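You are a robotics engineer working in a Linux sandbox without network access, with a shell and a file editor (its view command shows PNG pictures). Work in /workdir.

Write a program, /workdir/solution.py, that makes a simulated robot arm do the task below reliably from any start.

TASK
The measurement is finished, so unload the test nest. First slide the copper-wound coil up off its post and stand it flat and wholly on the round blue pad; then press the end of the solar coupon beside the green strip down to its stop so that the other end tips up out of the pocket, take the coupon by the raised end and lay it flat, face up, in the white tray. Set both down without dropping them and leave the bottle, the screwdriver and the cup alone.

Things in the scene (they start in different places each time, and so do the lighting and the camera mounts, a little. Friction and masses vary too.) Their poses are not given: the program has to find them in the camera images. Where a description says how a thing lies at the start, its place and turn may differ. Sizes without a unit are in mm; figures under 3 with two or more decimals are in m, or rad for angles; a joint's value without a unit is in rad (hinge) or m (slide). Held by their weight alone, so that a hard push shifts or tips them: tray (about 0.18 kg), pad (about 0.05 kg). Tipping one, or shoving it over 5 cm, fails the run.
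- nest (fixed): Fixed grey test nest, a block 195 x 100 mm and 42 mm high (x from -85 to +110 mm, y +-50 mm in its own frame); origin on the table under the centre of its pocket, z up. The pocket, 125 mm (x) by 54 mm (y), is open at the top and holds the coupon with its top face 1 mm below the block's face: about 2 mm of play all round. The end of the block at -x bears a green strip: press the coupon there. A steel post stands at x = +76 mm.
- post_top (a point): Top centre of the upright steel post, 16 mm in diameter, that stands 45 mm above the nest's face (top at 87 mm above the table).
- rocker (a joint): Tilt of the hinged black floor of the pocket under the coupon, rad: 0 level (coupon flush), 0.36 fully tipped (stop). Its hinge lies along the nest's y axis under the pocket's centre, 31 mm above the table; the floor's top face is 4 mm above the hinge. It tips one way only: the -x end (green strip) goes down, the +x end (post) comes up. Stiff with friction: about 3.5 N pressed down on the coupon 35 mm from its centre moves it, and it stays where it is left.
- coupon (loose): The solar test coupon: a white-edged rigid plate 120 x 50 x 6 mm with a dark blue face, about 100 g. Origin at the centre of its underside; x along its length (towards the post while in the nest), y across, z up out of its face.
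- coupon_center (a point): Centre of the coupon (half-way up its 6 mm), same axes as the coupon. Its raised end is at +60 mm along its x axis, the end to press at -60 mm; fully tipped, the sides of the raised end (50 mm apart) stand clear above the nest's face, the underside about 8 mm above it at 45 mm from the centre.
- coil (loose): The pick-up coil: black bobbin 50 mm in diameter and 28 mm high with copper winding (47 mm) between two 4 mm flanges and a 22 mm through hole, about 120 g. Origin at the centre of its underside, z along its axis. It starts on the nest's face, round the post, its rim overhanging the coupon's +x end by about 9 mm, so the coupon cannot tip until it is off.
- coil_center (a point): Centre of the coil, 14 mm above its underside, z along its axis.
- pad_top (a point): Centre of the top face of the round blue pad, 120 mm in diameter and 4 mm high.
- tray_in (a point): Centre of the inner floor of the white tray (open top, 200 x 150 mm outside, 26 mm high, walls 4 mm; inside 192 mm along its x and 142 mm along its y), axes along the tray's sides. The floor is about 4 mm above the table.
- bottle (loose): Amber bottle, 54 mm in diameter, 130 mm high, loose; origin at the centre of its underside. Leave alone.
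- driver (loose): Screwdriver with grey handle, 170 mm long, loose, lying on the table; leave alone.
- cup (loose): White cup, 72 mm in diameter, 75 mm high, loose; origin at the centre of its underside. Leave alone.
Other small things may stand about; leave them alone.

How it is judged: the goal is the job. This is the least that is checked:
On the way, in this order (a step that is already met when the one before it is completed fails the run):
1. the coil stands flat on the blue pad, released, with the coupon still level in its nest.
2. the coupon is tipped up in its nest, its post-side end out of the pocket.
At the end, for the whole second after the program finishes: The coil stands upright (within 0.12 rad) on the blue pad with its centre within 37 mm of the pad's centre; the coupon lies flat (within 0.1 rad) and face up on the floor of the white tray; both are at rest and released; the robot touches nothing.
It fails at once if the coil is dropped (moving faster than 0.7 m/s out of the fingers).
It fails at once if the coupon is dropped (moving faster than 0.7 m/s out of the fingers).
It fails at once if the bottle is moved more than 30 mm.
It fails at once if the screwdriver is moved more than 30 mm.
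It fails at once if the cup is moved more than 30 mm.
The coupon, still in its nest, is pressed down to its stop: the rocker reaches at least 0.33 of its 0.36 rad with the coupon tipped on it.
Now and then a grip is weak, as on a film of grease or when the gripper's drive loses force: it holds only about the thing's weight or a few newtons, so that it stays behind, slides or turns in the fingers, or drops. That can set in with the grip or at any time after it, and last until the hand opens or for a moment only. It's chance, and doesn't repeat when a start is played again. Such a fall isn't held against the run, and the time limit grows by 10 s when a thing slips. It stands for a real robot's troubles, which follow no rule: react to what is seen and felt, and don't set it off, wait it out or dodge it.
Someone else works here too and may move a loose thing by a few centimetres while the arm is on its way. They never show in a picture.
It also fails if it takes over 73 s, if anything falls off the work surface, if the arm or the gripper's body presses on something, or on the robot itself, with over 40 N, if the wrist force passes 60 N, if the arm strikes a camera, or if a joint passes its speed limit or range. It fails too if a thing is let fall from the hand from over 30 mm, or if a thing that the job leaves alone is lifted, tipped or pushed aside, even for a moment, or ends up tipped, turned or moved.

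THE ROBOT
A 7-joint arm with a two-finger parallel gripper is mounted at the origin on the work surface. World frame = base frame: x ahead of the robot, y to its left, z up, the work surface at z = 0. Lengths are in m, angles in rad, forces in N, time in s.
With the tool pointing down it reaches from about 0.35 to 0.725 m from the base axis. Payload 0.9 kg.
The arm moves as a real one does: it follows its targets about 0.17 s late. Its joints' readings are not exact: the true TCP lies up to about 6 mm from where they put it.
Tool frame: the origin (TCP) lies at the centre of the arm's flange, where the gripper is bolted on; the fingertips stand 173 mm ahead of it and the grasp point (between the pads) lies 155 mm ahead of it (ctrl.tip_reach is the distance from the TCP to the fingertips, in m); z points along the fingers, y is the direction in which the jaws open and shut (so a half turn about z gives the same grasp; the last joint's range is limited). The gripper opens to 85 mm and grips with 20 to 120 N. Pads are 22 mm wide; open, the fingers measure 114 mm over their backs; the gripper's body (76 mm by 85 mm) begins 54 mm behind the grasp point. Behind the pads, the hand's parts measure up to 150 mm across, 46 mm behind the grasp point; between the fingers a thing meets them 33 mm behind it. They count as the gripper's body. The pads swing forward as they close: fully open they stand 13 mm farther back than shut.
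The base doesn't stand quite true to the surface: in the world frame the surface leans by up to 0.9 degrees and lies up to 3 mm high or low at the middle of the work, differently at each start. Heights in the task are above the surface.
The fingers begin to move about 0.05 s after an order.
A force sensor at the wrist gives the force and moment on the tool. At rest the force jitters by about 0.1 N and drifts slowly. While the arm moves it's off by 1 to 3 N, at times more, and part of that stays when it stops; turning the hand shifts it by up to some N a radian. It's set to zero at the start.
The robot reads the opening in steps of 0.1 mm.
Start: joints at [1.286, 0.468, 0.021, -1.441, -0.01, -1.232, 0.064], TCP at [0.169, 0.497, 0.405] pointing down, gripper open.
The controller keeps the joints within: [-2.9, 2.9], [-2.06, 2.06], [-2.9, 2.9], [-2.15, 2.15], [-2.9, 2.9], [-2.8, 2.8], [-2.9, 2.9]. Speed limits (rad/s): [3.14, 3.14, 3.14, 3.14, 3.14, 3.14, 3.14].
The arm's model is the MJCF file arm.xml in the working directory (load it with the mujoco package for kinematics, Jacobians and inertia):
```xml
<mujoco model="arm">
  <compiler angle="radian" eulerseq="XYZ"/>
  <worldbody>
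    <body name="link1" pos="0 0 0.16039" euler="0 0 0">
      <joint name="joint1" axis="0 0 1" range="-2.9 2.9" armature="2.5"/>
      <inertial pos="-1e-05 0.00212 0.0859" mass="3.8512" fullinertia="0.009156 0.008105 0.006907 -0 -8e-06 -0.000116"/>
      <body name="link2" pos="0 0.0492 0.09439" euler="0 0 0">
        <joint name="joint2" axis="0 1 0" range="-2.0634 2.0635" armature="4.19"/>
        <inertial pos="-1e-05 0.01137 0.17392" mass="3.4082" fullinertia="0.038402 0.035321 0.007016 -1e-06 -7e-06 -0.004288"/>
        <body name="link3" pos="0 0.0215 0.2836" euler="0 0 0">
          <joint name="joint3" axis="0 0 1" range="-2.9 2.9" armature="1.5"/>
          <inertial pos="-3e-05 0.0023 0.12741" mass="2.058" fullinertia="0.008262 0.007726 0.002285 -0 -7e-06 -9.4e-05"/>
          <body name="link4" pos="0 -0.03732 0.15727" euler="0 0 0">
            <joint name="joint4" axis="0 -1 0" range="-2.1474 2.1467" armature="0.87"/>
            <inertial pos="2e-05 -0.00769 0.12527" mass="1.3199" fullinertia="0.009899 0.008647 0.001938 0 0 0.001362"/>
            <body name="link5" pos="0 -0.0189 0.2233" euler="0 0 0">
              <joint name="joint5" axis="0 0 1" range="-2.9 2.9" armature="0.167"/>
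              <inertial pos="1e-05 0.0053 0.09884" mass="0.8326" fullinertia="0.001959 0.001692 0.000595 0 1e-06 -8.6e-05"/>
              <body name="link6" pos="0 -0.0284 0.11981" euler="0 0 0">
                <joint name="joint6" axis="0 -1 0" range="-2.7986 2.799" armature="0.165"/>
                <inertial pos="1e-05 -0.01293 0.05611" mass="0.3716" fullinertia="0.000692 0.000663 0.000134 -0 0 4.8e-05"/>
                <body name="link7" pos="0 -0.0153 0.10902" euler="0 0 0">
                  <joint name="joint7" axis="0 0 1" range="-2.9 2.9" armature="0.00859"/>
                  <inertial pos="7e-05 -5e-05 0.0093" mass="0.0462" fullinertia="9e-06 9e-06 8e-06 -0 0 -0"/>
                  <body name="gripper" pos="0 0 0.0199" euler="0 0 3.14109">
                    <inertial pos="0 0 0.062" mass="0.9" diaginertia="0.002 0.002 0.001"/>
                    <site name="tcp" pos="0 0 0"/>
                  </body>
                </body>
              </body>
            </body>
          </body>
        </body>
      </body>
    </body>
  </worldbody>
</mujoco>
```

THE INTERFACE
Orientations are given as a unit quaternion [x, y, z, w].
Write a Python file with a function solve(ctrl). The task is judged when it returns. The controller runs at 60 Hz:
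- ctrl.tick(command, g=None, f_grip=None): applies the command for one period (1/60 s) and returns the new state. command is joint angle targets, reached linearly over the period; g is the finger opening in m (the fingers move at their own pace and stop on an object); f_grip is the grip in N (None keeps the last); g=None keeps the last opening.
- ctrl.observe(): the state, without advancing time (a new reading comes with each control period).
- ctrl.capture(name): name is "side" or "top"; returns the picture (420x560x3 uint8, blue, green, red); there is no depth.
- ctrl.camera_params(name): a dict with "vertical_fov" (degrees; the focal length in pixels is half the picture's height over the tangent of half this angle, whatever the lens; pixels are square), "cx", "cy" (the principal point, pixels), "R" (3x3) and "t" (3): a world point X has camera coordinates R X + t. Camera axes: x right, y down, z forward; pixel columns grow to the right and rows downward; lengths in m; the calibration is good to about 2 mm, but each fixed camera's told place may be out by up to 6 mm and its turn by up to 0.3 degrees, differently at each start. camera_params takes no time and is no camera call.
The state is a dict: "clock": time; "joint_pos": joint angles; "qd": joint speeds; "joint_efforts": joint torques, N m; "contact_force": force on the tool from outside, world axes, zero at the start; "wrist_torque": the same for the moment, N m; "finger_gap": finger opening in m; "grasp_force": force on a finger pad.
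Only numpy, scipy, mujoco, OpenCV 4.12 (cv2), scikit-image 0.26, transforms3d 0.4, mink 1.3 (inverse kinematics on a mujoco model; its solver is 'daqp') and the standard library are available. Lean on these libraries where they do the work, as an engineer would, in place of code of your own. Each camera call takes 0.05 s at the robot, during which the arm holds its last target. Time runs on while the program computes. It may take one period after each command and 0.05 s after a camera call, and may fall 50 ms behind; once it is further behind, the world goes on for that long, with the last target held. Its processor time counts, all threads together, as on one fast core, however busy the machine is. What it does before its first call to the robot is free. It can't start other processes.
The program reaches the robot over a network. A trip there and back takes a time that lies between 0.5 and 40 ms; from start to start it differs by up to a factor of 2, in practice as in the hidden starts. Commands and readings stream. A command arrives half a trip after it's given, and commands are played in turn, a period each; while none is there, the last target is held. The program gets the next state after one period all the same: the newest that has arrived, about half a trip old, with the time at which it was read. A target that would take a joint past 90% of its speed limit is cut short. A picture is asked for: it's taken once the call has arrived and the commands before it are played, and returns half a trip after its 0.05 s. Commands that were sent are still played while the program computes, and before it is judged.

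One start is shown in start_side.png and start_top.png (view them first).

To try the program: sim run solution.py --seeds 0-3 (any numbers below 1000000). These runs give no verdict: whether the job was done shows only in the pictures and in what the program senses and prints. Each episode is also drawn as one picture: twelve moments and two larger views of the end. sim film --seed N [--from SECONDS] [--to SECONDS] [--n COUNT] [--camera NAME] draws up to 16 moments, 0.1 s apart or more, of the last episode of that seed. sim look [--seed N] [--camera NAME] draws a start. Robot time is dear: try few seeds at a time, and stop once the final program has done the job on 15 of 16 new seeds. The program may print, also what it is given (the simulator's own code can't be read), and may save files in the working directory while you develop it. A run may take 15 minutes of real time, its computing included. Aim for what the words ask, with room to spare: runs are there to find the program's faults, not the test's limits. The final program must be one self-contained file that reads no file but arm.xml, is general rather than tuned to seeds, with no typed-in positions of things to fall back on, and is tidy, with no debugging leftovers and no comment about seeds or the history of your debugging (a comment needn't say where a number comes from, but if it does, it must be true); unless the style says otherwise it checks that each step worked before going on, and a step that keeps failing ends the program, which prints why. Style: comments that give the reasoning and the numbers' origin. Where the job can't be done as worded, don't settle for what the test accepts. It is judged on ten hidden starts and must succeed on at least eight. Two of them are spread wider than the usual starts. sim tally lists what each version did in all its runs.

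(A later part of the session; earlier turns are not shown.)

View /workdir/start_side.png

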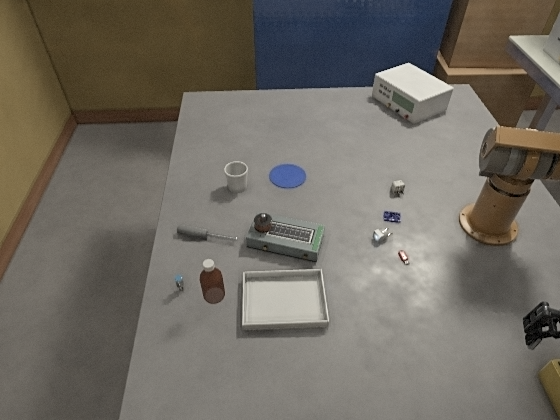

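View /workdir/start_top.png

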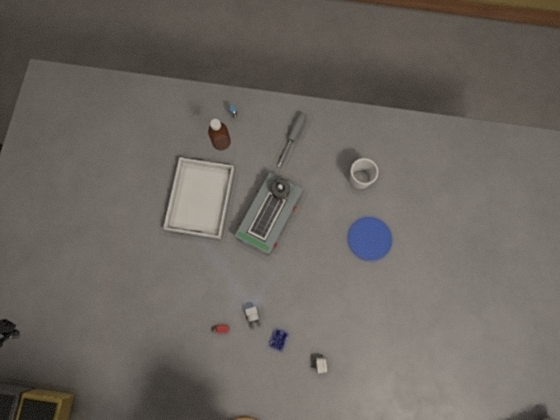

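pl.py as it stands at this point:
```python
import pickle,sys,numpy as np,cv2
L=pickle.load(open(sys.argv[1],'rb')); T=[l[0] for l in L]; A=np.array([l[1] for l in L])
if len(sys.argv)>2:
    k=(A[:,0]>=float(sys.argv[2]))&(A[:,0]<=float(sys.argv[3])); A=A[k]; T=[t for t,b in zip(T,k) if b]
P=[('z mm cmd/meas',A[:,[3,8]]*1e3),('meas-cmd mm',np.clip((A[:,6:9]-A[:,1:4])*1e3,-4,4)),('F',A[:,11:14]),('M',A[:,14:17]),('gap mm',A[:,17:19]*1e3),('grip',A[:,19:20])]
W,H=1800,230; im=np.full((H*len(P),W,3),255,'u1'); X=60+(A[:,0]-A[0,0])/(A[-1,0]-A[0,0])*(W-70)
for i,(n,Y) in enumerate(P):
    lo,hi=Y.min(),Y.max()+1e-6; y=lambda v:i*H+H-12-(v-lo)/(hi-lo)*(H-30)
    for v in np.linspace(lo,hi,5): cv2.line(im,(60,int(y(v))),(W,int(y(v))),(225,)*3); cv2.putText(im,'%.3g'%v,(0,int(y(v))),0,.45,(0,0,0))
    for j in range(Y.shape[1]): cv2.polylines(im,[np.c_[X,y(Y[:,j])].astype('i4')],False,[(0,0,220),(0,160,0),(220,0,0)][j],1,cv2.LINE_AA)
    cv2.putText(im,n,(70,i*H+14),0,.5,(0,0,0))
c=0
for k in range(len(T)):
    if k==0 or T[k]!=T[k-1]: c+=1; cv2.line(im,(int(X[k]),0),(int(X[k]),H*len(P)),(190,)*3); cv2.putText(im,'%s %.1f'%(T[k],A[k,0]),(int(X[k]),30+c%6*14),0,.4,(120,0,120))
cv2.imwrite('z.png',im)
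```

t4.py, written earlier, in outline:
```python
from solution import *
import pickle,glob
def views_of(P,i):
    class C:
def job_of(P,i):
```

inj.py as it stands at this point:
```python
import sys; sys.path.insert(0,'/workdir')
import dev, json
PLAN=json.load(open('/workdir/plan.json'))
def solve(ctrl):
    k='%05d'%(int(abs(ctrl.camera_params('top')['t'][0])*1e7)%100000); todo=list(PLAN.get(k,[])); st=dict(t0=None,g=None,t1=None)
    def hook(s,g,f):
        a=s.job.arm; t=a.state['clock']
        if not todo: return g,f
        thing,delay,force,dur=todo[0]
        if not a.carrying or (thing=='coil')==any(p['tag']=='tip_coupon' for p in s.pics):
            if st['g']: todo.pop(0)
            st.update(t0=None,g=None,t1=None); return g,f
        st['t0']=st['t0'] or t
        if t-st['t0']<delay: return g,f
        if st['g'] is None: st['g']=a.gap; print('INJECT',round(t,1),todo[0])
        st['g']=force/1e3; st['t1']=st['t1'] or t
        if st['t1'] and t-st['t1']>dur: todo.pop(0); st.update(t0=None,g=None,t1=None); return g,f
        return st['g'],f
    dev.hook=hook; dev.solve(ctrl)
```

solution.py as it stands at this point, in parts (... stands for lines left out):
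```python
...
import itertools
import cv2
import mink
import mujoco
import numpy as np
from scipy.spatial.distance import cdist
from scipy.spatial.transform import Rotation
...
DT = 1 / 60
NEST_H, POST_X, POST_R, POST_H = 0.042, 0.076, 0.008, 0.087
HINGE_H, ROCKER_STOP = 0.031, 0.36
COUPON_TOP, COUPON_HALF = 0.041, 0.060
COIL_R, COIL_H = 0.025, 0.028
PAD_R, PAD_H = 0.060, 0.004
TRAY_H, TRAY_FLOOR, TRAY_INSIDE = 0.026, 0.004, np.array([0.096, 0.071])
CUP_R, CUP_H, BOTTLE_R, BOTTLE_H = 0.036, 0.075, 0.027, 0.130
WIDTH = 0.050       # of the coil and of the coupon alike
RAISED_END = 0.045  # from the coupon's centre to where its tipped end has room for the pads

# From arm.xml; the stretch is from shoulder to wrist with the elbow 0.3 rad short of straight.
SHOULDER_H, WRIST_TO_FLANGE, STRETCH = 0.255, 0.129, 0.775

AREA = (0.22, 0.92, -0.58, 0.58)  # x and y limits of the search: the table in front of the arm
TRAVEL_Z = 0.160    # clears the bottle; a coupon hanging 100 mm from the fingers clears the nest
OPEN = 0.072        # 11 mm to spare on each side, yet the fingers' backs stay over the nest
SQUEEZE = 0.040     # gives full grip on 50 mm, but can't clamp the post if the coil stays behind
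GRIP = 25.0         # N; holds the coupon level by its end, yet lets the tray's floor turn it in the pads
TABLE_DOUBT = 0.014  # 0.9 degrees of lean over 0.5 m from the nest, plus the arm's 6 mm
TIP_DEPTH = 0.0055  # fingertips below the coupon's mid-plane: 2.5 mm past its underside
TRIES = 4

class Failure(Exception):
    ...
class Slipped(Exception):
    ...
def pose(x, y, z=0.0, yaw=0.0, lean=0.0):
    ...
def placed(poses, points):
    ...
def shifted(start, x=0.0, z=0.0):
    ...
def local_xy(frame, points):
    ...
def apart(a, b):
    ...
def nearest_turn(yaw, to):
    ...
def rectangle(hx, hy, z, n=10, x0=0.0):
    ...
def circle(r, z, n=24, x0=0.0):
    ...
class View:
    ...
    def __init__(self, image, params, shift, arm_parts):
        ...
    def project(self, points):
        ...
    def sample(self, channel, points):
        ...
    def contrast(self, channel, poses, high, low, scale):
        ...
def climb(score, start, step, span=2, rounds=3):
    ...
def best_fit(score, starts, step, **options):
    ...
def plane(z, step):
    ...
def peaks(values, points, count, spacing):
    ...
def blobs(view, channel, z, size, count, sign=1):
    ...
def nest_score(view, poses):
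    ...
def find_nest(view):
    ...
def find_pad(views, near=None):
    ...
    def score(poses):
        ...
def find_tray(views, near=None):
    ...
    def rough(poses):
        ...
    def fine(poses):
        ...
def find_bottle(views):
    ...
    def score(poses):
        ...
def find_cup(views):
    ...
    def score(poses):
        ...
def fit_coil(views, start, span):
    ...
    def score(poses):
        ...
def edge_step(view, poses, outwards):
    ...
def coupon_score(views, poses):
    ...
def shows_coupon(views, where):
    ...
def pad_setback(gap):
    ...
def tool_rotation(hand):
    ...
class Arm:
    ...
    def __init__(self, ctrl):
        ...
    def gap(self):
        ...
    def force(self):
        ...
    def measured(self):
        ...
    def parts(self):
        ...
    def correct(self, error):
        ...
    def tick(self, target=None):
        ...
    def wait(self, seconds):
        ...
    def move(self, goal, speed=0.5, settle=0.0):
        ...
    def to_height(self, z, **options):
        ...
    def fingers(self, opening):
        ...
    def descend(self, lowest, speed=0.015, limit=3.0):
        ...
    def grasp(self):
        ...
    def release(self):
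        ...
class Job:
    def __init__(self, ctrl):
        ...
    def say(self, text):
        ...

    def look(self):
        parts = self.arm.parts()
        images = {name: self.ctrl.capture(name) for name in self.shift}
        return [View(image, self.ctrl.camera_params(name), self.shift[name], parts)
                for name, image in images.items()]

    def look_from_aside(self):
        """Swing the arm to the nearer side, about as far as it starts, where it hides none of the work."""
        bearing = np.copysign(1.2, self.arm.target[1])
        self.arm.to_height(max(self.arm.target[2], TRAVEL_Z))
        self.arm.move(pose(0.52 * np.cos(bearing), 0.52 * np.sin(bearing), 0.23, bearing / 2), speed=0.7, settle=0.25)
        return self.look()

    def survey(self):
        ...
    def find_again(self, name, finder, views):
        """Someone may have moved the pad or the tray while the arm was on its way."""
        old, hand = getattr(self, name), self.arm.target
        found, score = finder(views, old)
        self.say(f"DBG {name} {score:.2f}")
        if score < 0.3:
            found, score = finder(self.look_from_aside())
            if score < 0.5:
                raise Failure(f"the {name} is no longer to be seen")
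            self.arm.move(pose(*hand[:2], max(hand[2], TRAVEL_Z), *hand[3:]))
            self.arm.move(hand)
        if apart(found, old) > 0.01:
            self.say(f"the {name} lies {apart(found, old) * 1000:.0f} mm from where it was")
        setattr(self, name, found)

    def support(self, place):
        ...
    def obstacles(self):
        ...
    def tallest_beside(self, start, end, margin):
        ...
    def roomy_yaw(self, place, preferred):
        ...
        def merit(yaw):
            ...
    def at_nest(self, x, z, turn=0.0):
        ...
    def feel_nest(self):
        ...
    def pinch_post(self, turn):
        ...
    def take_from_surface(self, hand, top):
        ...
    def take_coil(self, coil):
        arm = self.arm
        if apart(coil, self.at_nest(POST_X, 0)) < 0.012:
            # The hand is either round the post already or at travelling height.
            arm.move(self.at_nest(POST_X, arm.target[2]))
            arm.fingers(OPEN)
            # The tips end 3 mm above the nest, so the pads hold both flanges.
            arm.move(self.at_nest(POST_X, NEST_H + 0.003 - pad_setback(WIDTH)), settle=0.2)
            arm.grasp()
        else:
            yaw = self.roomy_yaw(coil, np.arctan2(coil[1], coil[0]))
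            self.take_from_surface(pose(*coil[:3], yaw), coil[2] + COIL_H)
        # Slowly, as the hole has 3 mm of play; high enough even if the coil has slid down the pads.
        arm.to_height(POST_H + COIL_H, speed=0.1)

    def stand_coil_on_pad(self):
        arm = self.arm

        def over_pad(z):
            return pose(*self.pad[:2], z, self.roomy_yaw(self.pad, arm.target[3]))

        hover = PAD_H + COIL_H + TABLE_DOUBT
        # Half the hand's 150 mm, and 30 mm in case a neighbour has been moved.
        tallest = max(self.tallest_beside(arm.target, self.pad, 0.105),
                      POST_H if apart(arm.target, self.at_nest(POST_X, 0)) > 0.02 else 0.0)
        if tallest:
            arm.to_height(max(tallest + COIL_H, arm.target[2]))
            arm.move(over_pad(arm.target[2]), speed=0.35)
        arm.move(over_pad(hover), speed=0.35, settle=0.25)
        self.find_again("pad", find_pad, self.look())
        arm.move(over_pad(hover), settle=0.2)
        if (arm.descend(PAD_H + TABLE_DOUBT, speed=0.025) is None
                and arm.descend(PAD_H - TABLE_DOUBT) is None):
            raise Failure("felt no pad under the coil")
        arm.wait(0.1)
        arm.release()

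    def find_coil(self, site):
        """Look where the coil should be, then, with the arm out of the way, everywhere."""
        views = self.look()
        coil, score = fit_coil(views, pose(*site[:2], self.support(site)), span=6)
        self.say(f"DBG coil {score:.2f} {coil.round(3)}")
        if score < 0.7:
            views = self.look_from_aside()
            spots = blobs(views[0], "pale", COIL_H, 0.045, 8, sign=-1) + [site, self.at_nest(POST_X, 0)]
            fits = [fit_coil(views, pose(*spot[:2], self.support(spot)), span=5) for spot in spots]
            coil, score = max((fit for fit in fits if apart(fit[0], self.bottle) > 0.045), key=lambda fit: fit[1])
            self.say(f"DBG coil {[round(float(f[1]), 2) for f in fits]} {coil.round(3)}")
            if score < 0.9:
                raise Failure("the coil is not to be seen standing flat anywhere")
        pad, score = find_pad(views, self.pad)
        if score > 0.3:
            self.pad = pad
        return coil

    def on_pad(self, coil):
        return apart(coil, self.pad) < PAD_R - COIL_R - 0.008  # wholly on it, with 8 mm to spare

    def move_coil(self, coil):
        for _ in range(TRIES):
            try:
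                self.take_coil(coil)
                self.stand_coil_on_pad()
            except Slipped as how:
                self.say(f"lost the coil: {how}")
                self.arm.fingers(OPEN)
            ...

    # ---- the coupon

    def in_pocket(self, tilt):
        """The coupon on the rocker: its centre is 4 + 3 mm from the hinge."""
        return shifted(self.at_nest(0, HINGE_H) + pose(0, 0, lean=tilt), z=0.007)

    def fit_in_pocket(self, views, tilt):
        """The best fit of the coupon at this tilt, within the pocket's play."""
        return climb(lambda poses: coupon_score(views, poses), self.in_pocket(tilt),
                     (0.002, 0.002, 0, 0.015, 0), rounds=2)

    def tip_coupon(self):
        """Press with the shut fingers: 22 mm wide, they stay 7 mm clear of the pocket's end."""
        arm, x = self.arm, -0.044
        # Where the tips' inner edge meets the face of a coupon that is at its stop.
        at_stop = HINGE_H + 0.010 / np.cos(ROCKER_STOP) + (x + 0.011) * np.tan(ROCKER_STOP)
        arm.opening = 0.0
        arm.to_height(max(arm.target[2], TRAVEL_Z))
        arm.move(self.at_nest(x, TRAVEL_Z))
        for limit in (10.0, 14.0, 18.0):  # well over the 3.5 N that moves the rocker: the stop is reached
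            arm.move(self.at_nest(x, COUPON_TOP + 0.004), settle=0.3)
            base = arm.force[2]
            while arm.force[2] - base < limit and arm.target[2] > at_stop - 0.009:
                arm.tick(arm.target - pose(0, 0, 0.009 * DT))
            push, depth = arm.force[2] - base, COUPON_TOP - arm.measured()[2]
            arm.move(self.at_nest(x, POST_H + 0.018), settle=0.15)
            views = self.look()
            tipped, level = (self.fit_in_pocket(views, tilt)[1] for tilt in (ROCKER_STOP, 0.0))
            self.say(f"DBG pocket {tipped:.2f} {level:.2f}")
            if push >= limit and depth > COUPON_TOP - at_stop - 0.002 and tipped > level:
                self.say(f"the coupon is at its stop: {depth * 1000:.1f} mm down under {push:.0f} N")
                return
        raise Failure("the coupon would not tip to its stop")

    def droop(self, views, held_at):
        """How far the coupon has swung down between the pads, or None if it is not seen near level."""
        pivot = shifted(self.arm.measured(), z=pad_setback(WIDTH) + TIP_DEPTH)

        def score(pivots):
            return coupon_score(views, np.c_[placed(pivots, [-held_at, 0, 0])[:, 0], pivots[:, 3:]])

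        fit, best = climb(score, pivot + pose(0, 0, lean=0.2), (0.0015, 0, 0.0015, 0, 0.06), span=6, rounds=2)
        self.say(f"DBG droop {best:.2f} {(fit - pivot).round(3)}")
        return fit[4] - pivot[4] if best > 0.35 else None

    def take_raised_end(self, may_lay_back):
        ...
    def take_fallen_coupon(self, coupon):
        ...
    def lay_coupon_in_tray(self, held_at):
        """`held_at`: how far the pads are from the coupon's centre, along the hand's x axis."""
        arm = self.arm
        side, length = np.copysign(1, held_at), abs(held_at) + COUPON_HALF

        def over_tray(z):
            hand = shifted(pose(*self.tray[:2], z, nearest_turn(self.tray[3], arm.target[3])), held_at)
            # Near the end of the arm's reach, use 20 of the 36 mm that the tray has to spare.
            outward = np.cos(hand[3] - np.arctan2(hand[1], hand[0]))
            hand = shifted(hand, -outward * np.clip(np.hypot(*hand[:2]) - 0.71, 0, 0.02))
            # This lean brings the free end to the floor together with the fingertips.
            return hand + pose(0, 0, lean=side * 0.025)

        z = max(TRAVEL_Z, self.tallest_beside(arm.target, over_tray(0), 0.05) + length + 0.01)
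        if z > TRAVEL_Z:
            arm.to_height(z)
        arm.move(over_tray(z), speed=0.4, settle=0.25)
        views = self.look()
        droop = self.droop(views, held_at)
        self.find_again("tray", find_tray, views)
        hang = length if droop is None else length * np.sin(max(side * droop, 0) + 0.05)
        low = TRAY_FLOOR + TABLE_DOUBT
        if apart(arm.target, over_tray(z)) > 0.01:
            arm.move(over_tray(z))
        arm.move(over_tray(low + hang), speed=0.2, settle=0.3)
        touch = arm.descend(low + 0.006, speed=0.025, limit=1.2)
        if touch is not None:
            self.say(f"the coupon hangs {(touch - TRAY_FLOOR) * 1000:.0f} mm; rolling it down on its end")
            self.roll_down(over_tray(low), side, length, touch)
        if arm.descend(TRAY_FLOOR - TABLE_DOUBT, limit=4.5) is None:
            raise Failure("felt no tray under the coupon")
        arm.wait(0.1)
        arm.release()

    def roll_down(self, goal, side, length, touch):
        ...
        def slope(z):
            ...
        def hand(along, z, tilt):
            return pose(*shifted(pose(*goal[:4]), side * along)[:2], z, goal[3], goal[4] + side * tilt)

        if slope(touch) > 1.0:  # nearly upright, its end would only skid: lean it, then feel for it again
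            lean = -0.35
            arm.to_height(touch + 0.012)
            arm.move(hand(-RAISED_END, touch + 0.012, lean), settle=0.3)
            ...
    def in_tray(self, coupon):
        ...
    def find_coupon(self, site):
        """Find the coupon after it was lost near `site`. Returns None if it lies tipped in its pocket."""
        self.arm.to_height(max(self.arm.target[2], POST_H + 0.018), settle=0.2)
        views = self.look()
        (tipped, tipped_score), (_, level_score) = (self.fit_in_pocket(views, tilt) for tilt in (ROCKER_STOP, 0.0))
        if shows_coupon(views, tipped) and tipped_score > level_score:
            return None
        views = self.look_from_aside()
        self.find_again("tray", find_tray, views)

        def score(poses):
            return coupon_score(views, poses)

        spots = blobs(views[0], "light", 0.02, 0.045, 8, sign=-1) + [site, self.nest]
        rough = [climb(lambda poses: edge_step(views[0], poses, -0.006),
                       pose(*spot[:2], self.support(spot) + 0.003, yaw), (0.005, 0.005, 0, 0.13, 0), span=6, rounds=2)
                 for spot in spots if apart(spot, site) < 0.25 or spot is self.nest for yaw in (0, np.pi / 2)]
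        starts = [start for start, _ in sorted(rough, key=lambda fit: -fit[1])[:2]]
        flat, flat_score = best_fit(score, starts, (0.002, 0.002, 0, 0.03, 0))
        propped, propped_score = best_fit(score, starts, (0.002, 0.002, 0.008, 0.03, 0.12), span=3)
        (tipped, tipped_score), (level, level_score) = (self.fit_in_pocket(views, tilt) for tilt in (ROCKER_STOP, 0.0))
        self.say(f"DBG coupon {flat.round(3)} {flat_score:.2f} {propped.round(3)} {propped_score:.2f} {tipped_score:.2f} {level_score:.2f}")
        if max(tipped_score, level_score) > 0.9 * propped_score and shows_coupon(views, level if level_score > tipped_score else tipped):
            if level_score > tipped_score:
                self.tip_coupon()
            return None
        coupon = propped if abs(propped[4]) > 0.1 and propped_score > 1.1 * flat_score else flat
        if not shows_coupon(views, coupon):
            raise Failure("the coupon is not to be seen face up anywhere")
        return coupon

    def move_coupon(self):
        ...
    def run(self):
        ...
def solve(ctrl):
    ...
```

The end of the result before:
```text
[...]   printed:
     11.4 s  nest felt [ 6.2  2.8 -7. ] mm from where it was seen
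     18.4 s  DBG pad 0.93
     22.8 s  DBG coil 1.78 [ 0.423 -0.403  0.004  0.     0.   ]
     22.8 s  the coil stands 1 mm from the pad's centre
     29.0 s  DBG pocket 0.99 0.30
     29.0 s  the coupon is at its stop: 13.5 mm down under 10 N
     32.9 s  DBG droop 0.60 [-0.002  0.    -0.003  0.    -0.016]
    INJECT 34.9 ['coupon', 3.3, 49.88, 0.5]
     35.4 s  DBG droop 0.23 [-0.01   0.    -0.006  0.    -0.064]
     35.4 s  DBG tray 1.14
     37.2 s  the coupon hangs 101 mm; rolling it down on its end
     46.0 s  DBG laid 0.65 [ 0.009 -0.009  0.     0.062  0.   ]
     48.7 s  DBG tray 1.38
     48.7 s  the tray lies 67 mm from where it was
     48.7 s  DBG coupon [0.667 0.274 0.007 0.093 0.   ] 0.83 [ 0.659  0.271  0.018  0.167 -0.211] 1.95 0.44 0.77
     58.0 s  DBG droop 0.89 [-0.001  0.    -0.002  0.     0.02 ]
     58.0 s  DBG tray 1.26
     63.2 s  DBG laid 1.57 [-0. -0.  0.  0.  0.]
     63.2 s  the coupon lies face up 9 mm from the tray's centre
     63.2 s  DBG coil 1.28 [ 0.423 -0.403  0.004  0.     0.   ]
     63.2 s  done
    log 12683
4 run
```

```bash
cd /workdir; python pl.py logs/l12683.pkl 34 47; sim film --seed 11 --from 36 --to 46 --n 12; sim film --seed 9 --from 15 --to 30 --n 12
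```

View /workdir/z.png

View /workdir/pics/part_5_11.png

View /workdir/pics/part_6_9.png

```text
picture: /workdir/pics/part_5_11.png
picture: /workdir/pics/part_6_9.png
```

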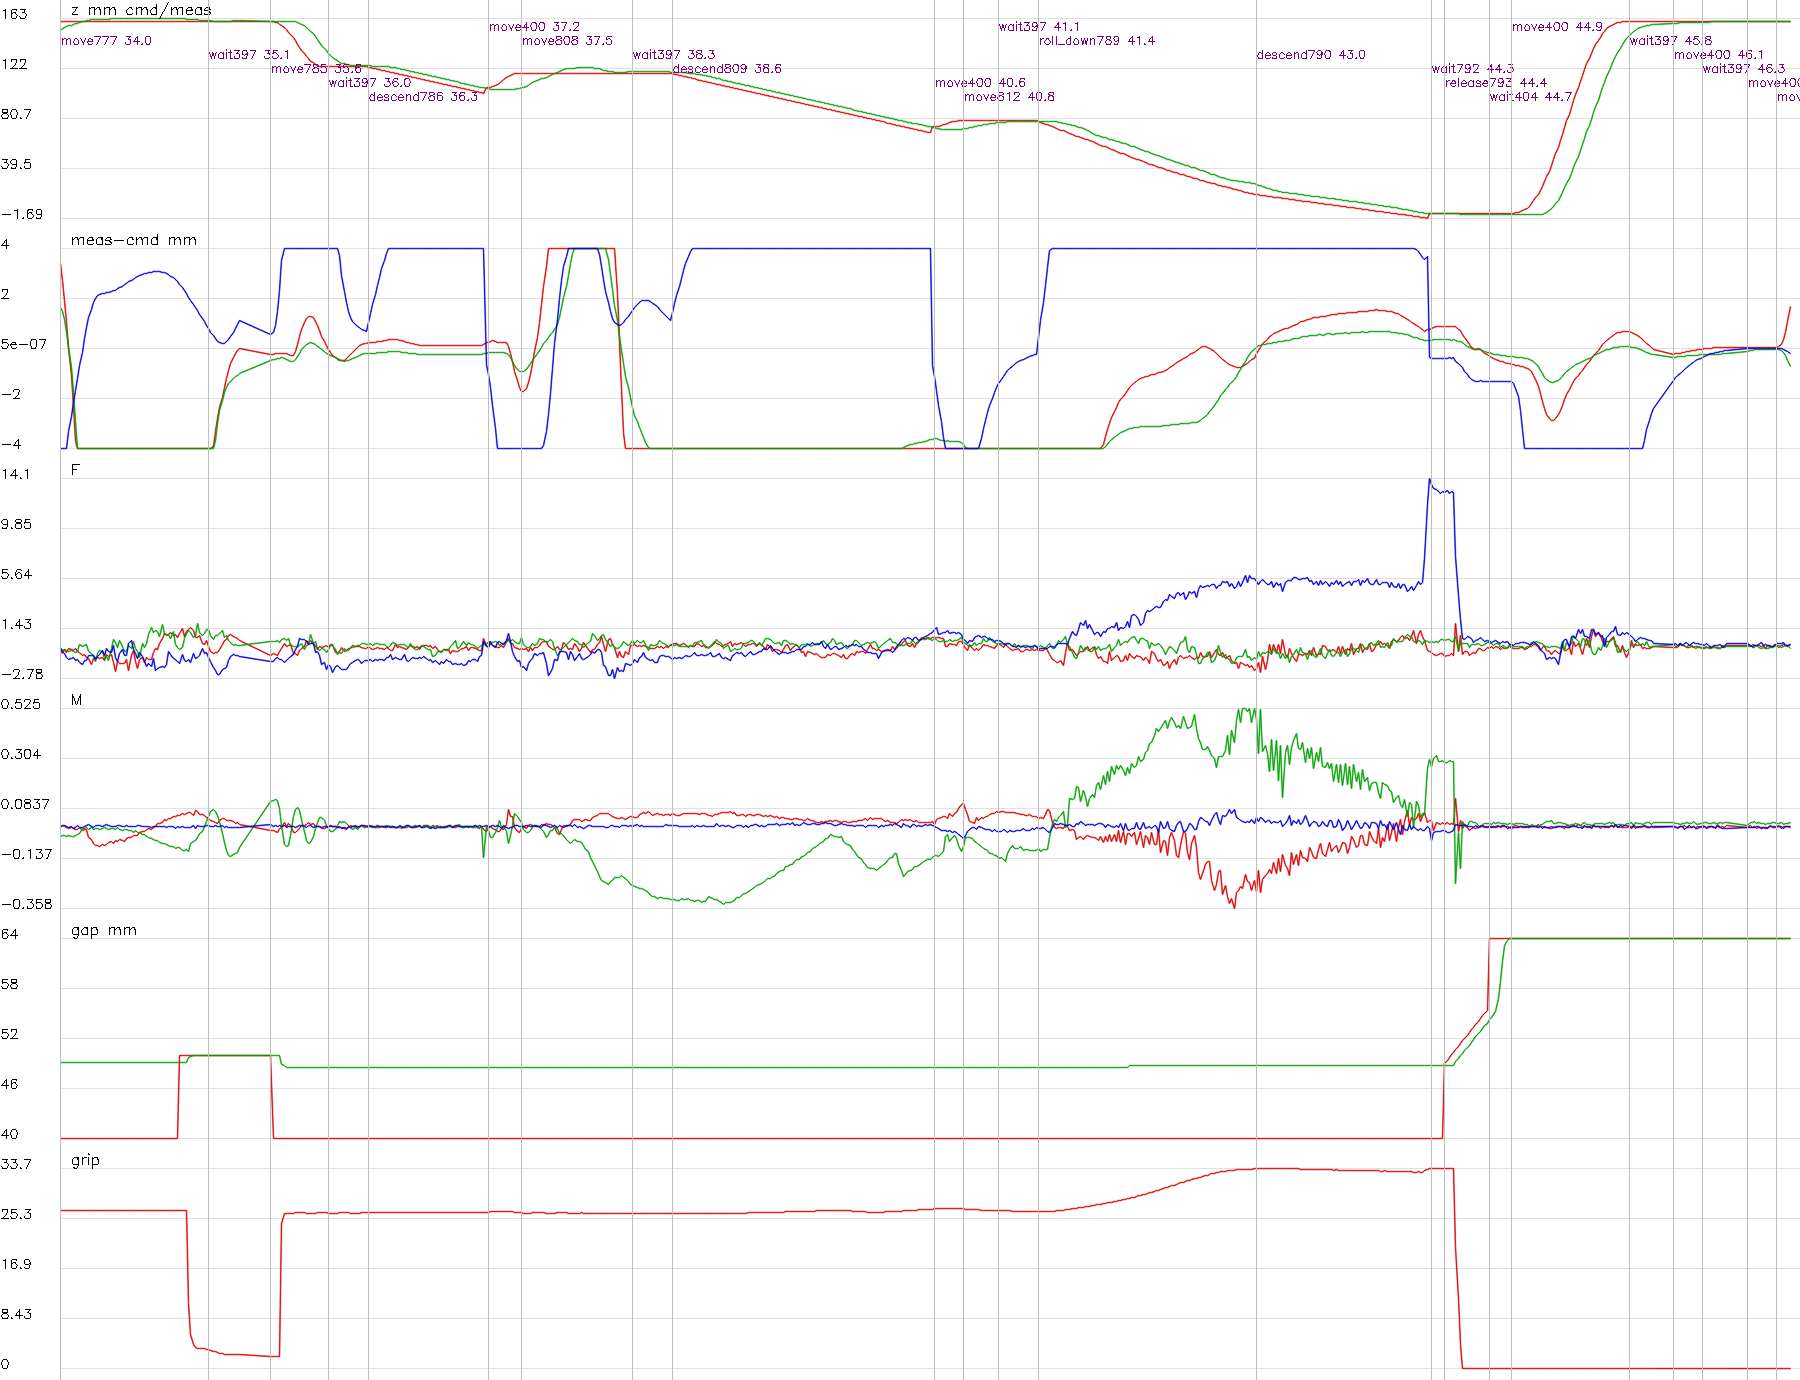

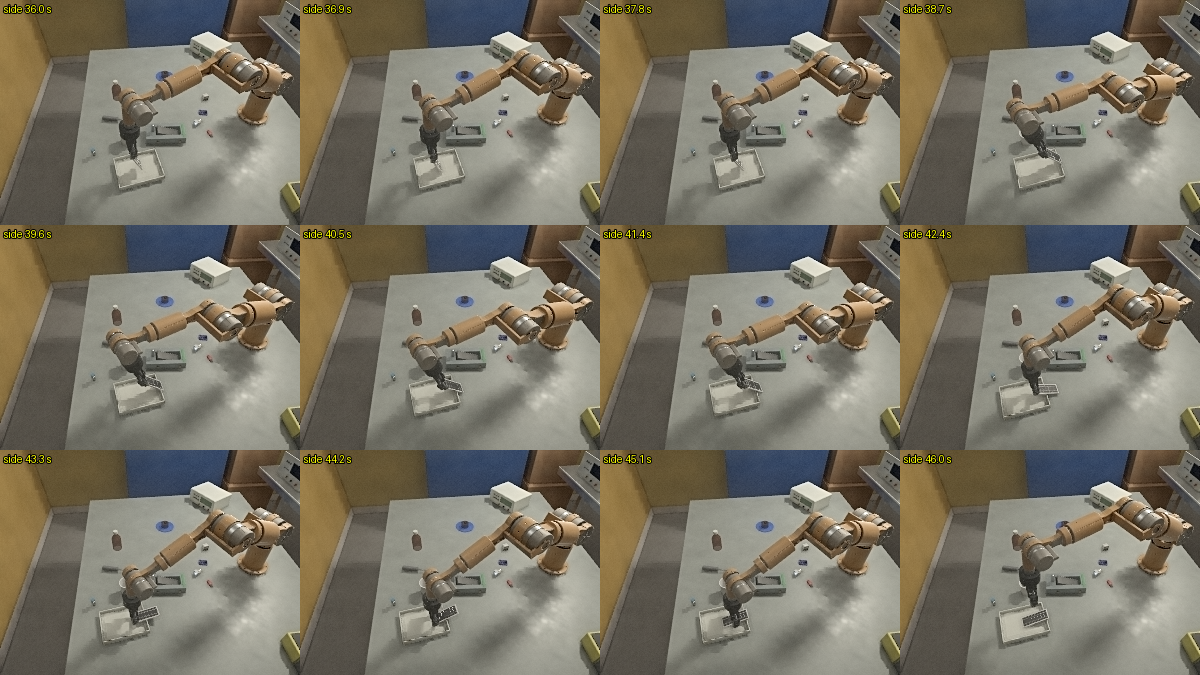

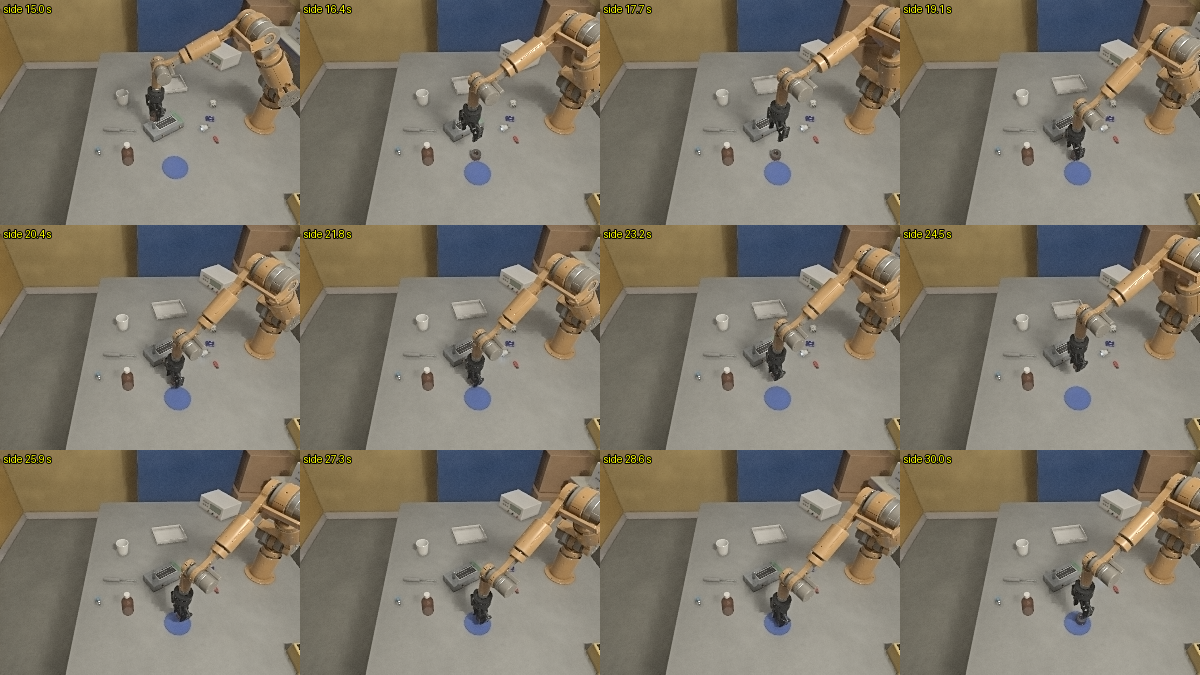

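```bash
cd /workdir; python - <<'E'
import re
s=open('solution.py').read()
def rep(a,b):
    global s
    assert s.count(a)==1,a
    s=s.replace(a,b)
rep('''            return pose(*shifted(pose(*goal[:4]), side * along)[:2], z, goal[3], goal[4] + side * tilt)
''','''            xy = shifted(pose(*goal[:4]), side * along)[:2]
            # Leaning carries the wrist outwards, 0.3 m a radian, and it only reaches about 0.755 m.
            tilt = max(tilt, -max(0.755 - np.hypot(*xy), 0) / 0.3)
            return pose(*xy, z, goal[3], goal[4] + side * tilt)
''')
rep("arm.move(hand(-RAISED_END, touch + 0.012, lean)","arm.move(hand(-0.03, touch + 0.012, lean)")
rep("use 20 of the 36 mm","use up to 20 of the 36 mm"); rep("- 0.71, 0, 0.02","- 0.735, 0, 0.02")
rep('''        arm.move(over_tray(low + hang), speed=0.2, settle=0.3)
        touch = arm.descend(low + 0.006, speed=0.025, limit=1.2)
''','''        arm.move(over_tray(low + length), settle=0.2)
        # It may swing down at any time, so from the height of a hanging coupon the way is felt:
        # briskly as far as the picture showed it to be free, then slowly enough to feel half its weight.
        touch = (arm.descend(low + hang, speed=0.06, limit=3.0)
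                 or arm.descend(low + 0.006, speed=0.025, limit=1.2))
''')
rep("then slowly enough to feel half its weight","then slowly enough to feel about 1 N")
rep("return fit[4] - pivot[4] if best > 0.35 else None","return fit[4] - pivot[4] if best > 0.38 else None  # a hanging coupon was seen to score up to 0.26")
a=s.index("    def find_coil("); b=s.index("    def on_pad(")
s=s[:a]+'''    def find_coil(self, site):
        """Look for it on the pad or the post at `site`, else everywhere with the arm out of the way."""
        views = self.look()
        pad, score = find_pad(views, self.pad)
        if score > 0.3:
            self.pad = pad
        coil, score = fit_coil(views, pose(*site[:2], self.support(site)), span=6)
        if score > 0.7 and (self.on_pad(coil) or self.on_post(coil)):  # one clear view scores about 1
            return coil
        views = self.look_from_aside()
        self.find_again("pad", find_pad, views)
        spots = blobs(views[0], "pale", COIL_H, 0.045, 8, sign=-1) + [site, self.at_nest(POST_X, 0)]
        fits = [fit_coil(views, pose(*spot[:2], self.support(spot)), span=5) for spot in spots]
        # The dark amber bottle, which may have been moved, looks much like a coil.
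        self.bottle = find_bottle(views)[0]
        coil, score = max((fit for fit in fits if apart(fit[0], self.bottle) > 0.045), key=lambda fit: fit[1])
        if score < 1.3:  # two clear views score about 2
            raise Failure("the coil is not to be seen standing flat anywhere")
        return coil

    def on_post(self, coil):
        return apart(coil, self.at_nest(POST_X, 0)) < 0.012

'''+s[b:]
rep("if apart(coil, self.at_nest(POST_X, 0)) < 0.012:\n            # The hand","if self.on_post(coil):\n            # The hand")
rep('''        tallest = max(self.tallest_beside(arm.target, self.pad, 0.105),
                      POST_H if apart(arm.target, self.at_nest(POST_X, 0)) > 0.02 else 0.0)
''','''        tallest = self.tallest_beside(arm.target, self.pad, 0.105)
        if not self.on_post(arm.target):  # after a fall the post may be in the way
            tallest = max(tallest, POST_H)
''')
s=re.sub(r'\n *self\.say\(f"DBG[^\n]*','',s)
rep('''        if max(tipped_score, level_score) > 0.9 * propped_score and shows_coupon(views, level if level_score > tipped_score else tipped):
            if level_score > tipped_score:
                self.tip_coupon()
            return None
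''','''        nested, nested_score = max(self.fit_in_pocket(views, ROCKER_STOP), self.fit_in_pocket(views, 0.0),
                                   key=lambda fit: fit[1])
        if nested_score > 0.9 * propped_score and shows_coupon(views, nested):
            if nested[4] == 0:  # its fall knocked the rocker back
                self.tip_coupon()
            return None
''')
rep('''        (tipped, tipped_score), (level, level_score) = (self.fit_in_pocket(views, tilt) for tilt in (ROCKER_STOP, 0.0))
''','')
rep('''        (tipped, tipped_score), (_, level_score) = (self.fit_in_pocket(views, tilt) for tilt in (ROCKER_STOP, 0.0))
        if shows_coupon(views, tipped) and tipped_score > level_score:
            return None
''','''        nested, _ = self.fit_in_pocket(views)
        if nested[4] > 0 and shows_coupon(views, nested):
            return None
''')
rep('''max(self.fit_in_pocket(views, ROCKER_STOP), self.fit_in_pocket(views, 0.0),
                                   key=lambda fit: fit[1])''','self.fit_in_pocket(views)')
a=s.index("    def fit_in_pocket("); b=s.index("    def tip_coupon(")
s=s[:a]+'''    def fit_in_pocket(self, views):
        """The coupon in the pocket, within its play, either fully tipped or level: whichever fits better."""
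        return best_fit(lambda poses: coupon_score(views, poses), [self.in_pocket(0.0), self.in_pocket(ROCKER_STOP)],
                        (0.002, 0.002, 0, 0.015, 0), rounds=2)

'''+s[b:]
rep('''            views = self.look()
            tipped, level = (self.fit_in_pocket(views, tilt)[1] for tilt in (ROCKER_STOP, 0.0))
''','''            seen_tipped = self.fit_in_pocket(self.look())[0][4] > 0
''')
rep("and tipped > level:","and seen_tipped:")
rep("yet the fingers' backs stay over the nest","yet the open fingers are hardly wider than the nest")
open('solution.py','w').write(s)
E
cat > t5.py <<'E'
from t4 import *
for f in sorted(glob.glob('logs/p*.pkl')):
    P=pickle.load(open(f,'rb'))
    if 'off' not in P[0]: continue
    for i in range(2,len(P),2):
        if P[i]['tag']=='look_from_aside':
            j,vs=job_of(P,i); fits=[fit_coil(vs,pose(*s[:2],j.support(s)),5) for s in blobs(vs[0],'pale',COIL_H,.045,8,sign=-1)]
            print(f,[round(float(x[1]),2) for x in fits if apart(x[0],j.bottle)>.045])
E
python t5.py; awk 'length>120' solution.py; python -m pyflakes solution.py 2>&1 | head
echo '{"06072":[["coupon",3.9,49.86,0.4]],"12683":[["coupon",3.3,49.88,0.5]],"41038":[["coil",1.6,53,0.3]],"85952":[["coupon",3.1,49.87,0.45]]}' > plan.json; sim run inj.py --seeds 4,9,10,11 | grep -v drawn
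```

```text
logs/p12683.pkl [2.32, 0.84, 0.78, 1.02, 1.14, 0.82, 0.42]
logs/p68495.pkl [2.46, 0.9, 0.6, 0.5, 1.3, 0.36, 0.35]
seed 4: ran (44.99 s, 0.37 s of it while the program computed)
  peaks (forces smoothed over 0.04 s; joint_speed as a share of its limit): {'wrist_N': 20.6, 'joint_speed': 0.57}
  printed:
     11.2 s  nest felt [3.  3.9 0.3] mm from where it was seen
     21.1 s  the coil stands 3 mm from the pad's centre
     26.6 s  the coupon is at its stop: 12.4 mm down under 11 N
    INJECT 33.1 ['coupon', 3.9, 49.86, 0.4]
     34.1 s  the coupon hangs 102 mm; rolling it down on its end
     43.4 s  the coupon lies face up 3 mm from the tray's centre
     43.4 s  done
    log 06072
seed 9: ran (53.18 s, 0.42 s of it while the program computed)
  peaks (forces smoothed over 0.04 s; joint_speed as a share of its limit): {'wrist_N': 20.26, 'joint_speed': 0.57}
  printed:
     11.5 s  nest felt [-6.5 -0.7 -4.1] mm from where it was seen
    INJECT 15.0 ['coil', 1.6, 53, 0.3]
     15.5 s  lost the coil: the fingers closed on nothing
     33.7 s  the coil stands 4 mm from the pad's centre
     39.0 s  the coupon is at its stop: 12.1 mm down under 10 N
     51.6 s  the coupon lies face up 2 mm from the tray's centre
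     51.6 s  done
    log 41038
seed 10: ran (50.05 s, 0.38 s of it while the program computed)
  peaks (forces smoothed over 0.04 s; joint_speed as a share of its limit): {'wrist_N': 17.31, 'joint_speed': 0.57}
  printed:
     12.0 s  nest felt [-0.2  4.  -3.1] mm from where it was seen
     22.0 s  the coil stands 3 mm from the pad's centre
     27.6 s  the coupon is at its stop: 12.0 mm down under 10 N
    INJECT 33.3 ['coupon', 3.1, 49.87, 0.45]
     35.4 s  the coupon hangs 119 mm; rolling it down on its end
     48.5 s  the coupon lies face up 2 mm from the tray's centre
     48.5 s  done
    log 85952
seed 11: ran (47.42 s, 0.36 s of it while the program computed)
  peaks (forces smoothed over 0.04 s; joint_speed as a share of its limit): {'wrist_N': 16.79, 'joint_speed': 0.57}
  printed:
     11.4 s  nest felt [ 6.2  2.8 -7. ] mm from where it was seen
     22.8 s  the coil stands 2 mm from the pad's centre
     29.0 s  the coupon is at its stop: 13.5 mm down under 10 N
    INJECT 34.9 ['coupon', 3.3, 49.88, 0.5]
     37.1 s  the coupon hangs 103 mm; rolling it down on its end
     45.8 s  the coupon lies face up 17 mm from the tray's centre
     45.8 s  done
    log 12683
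4 run
```

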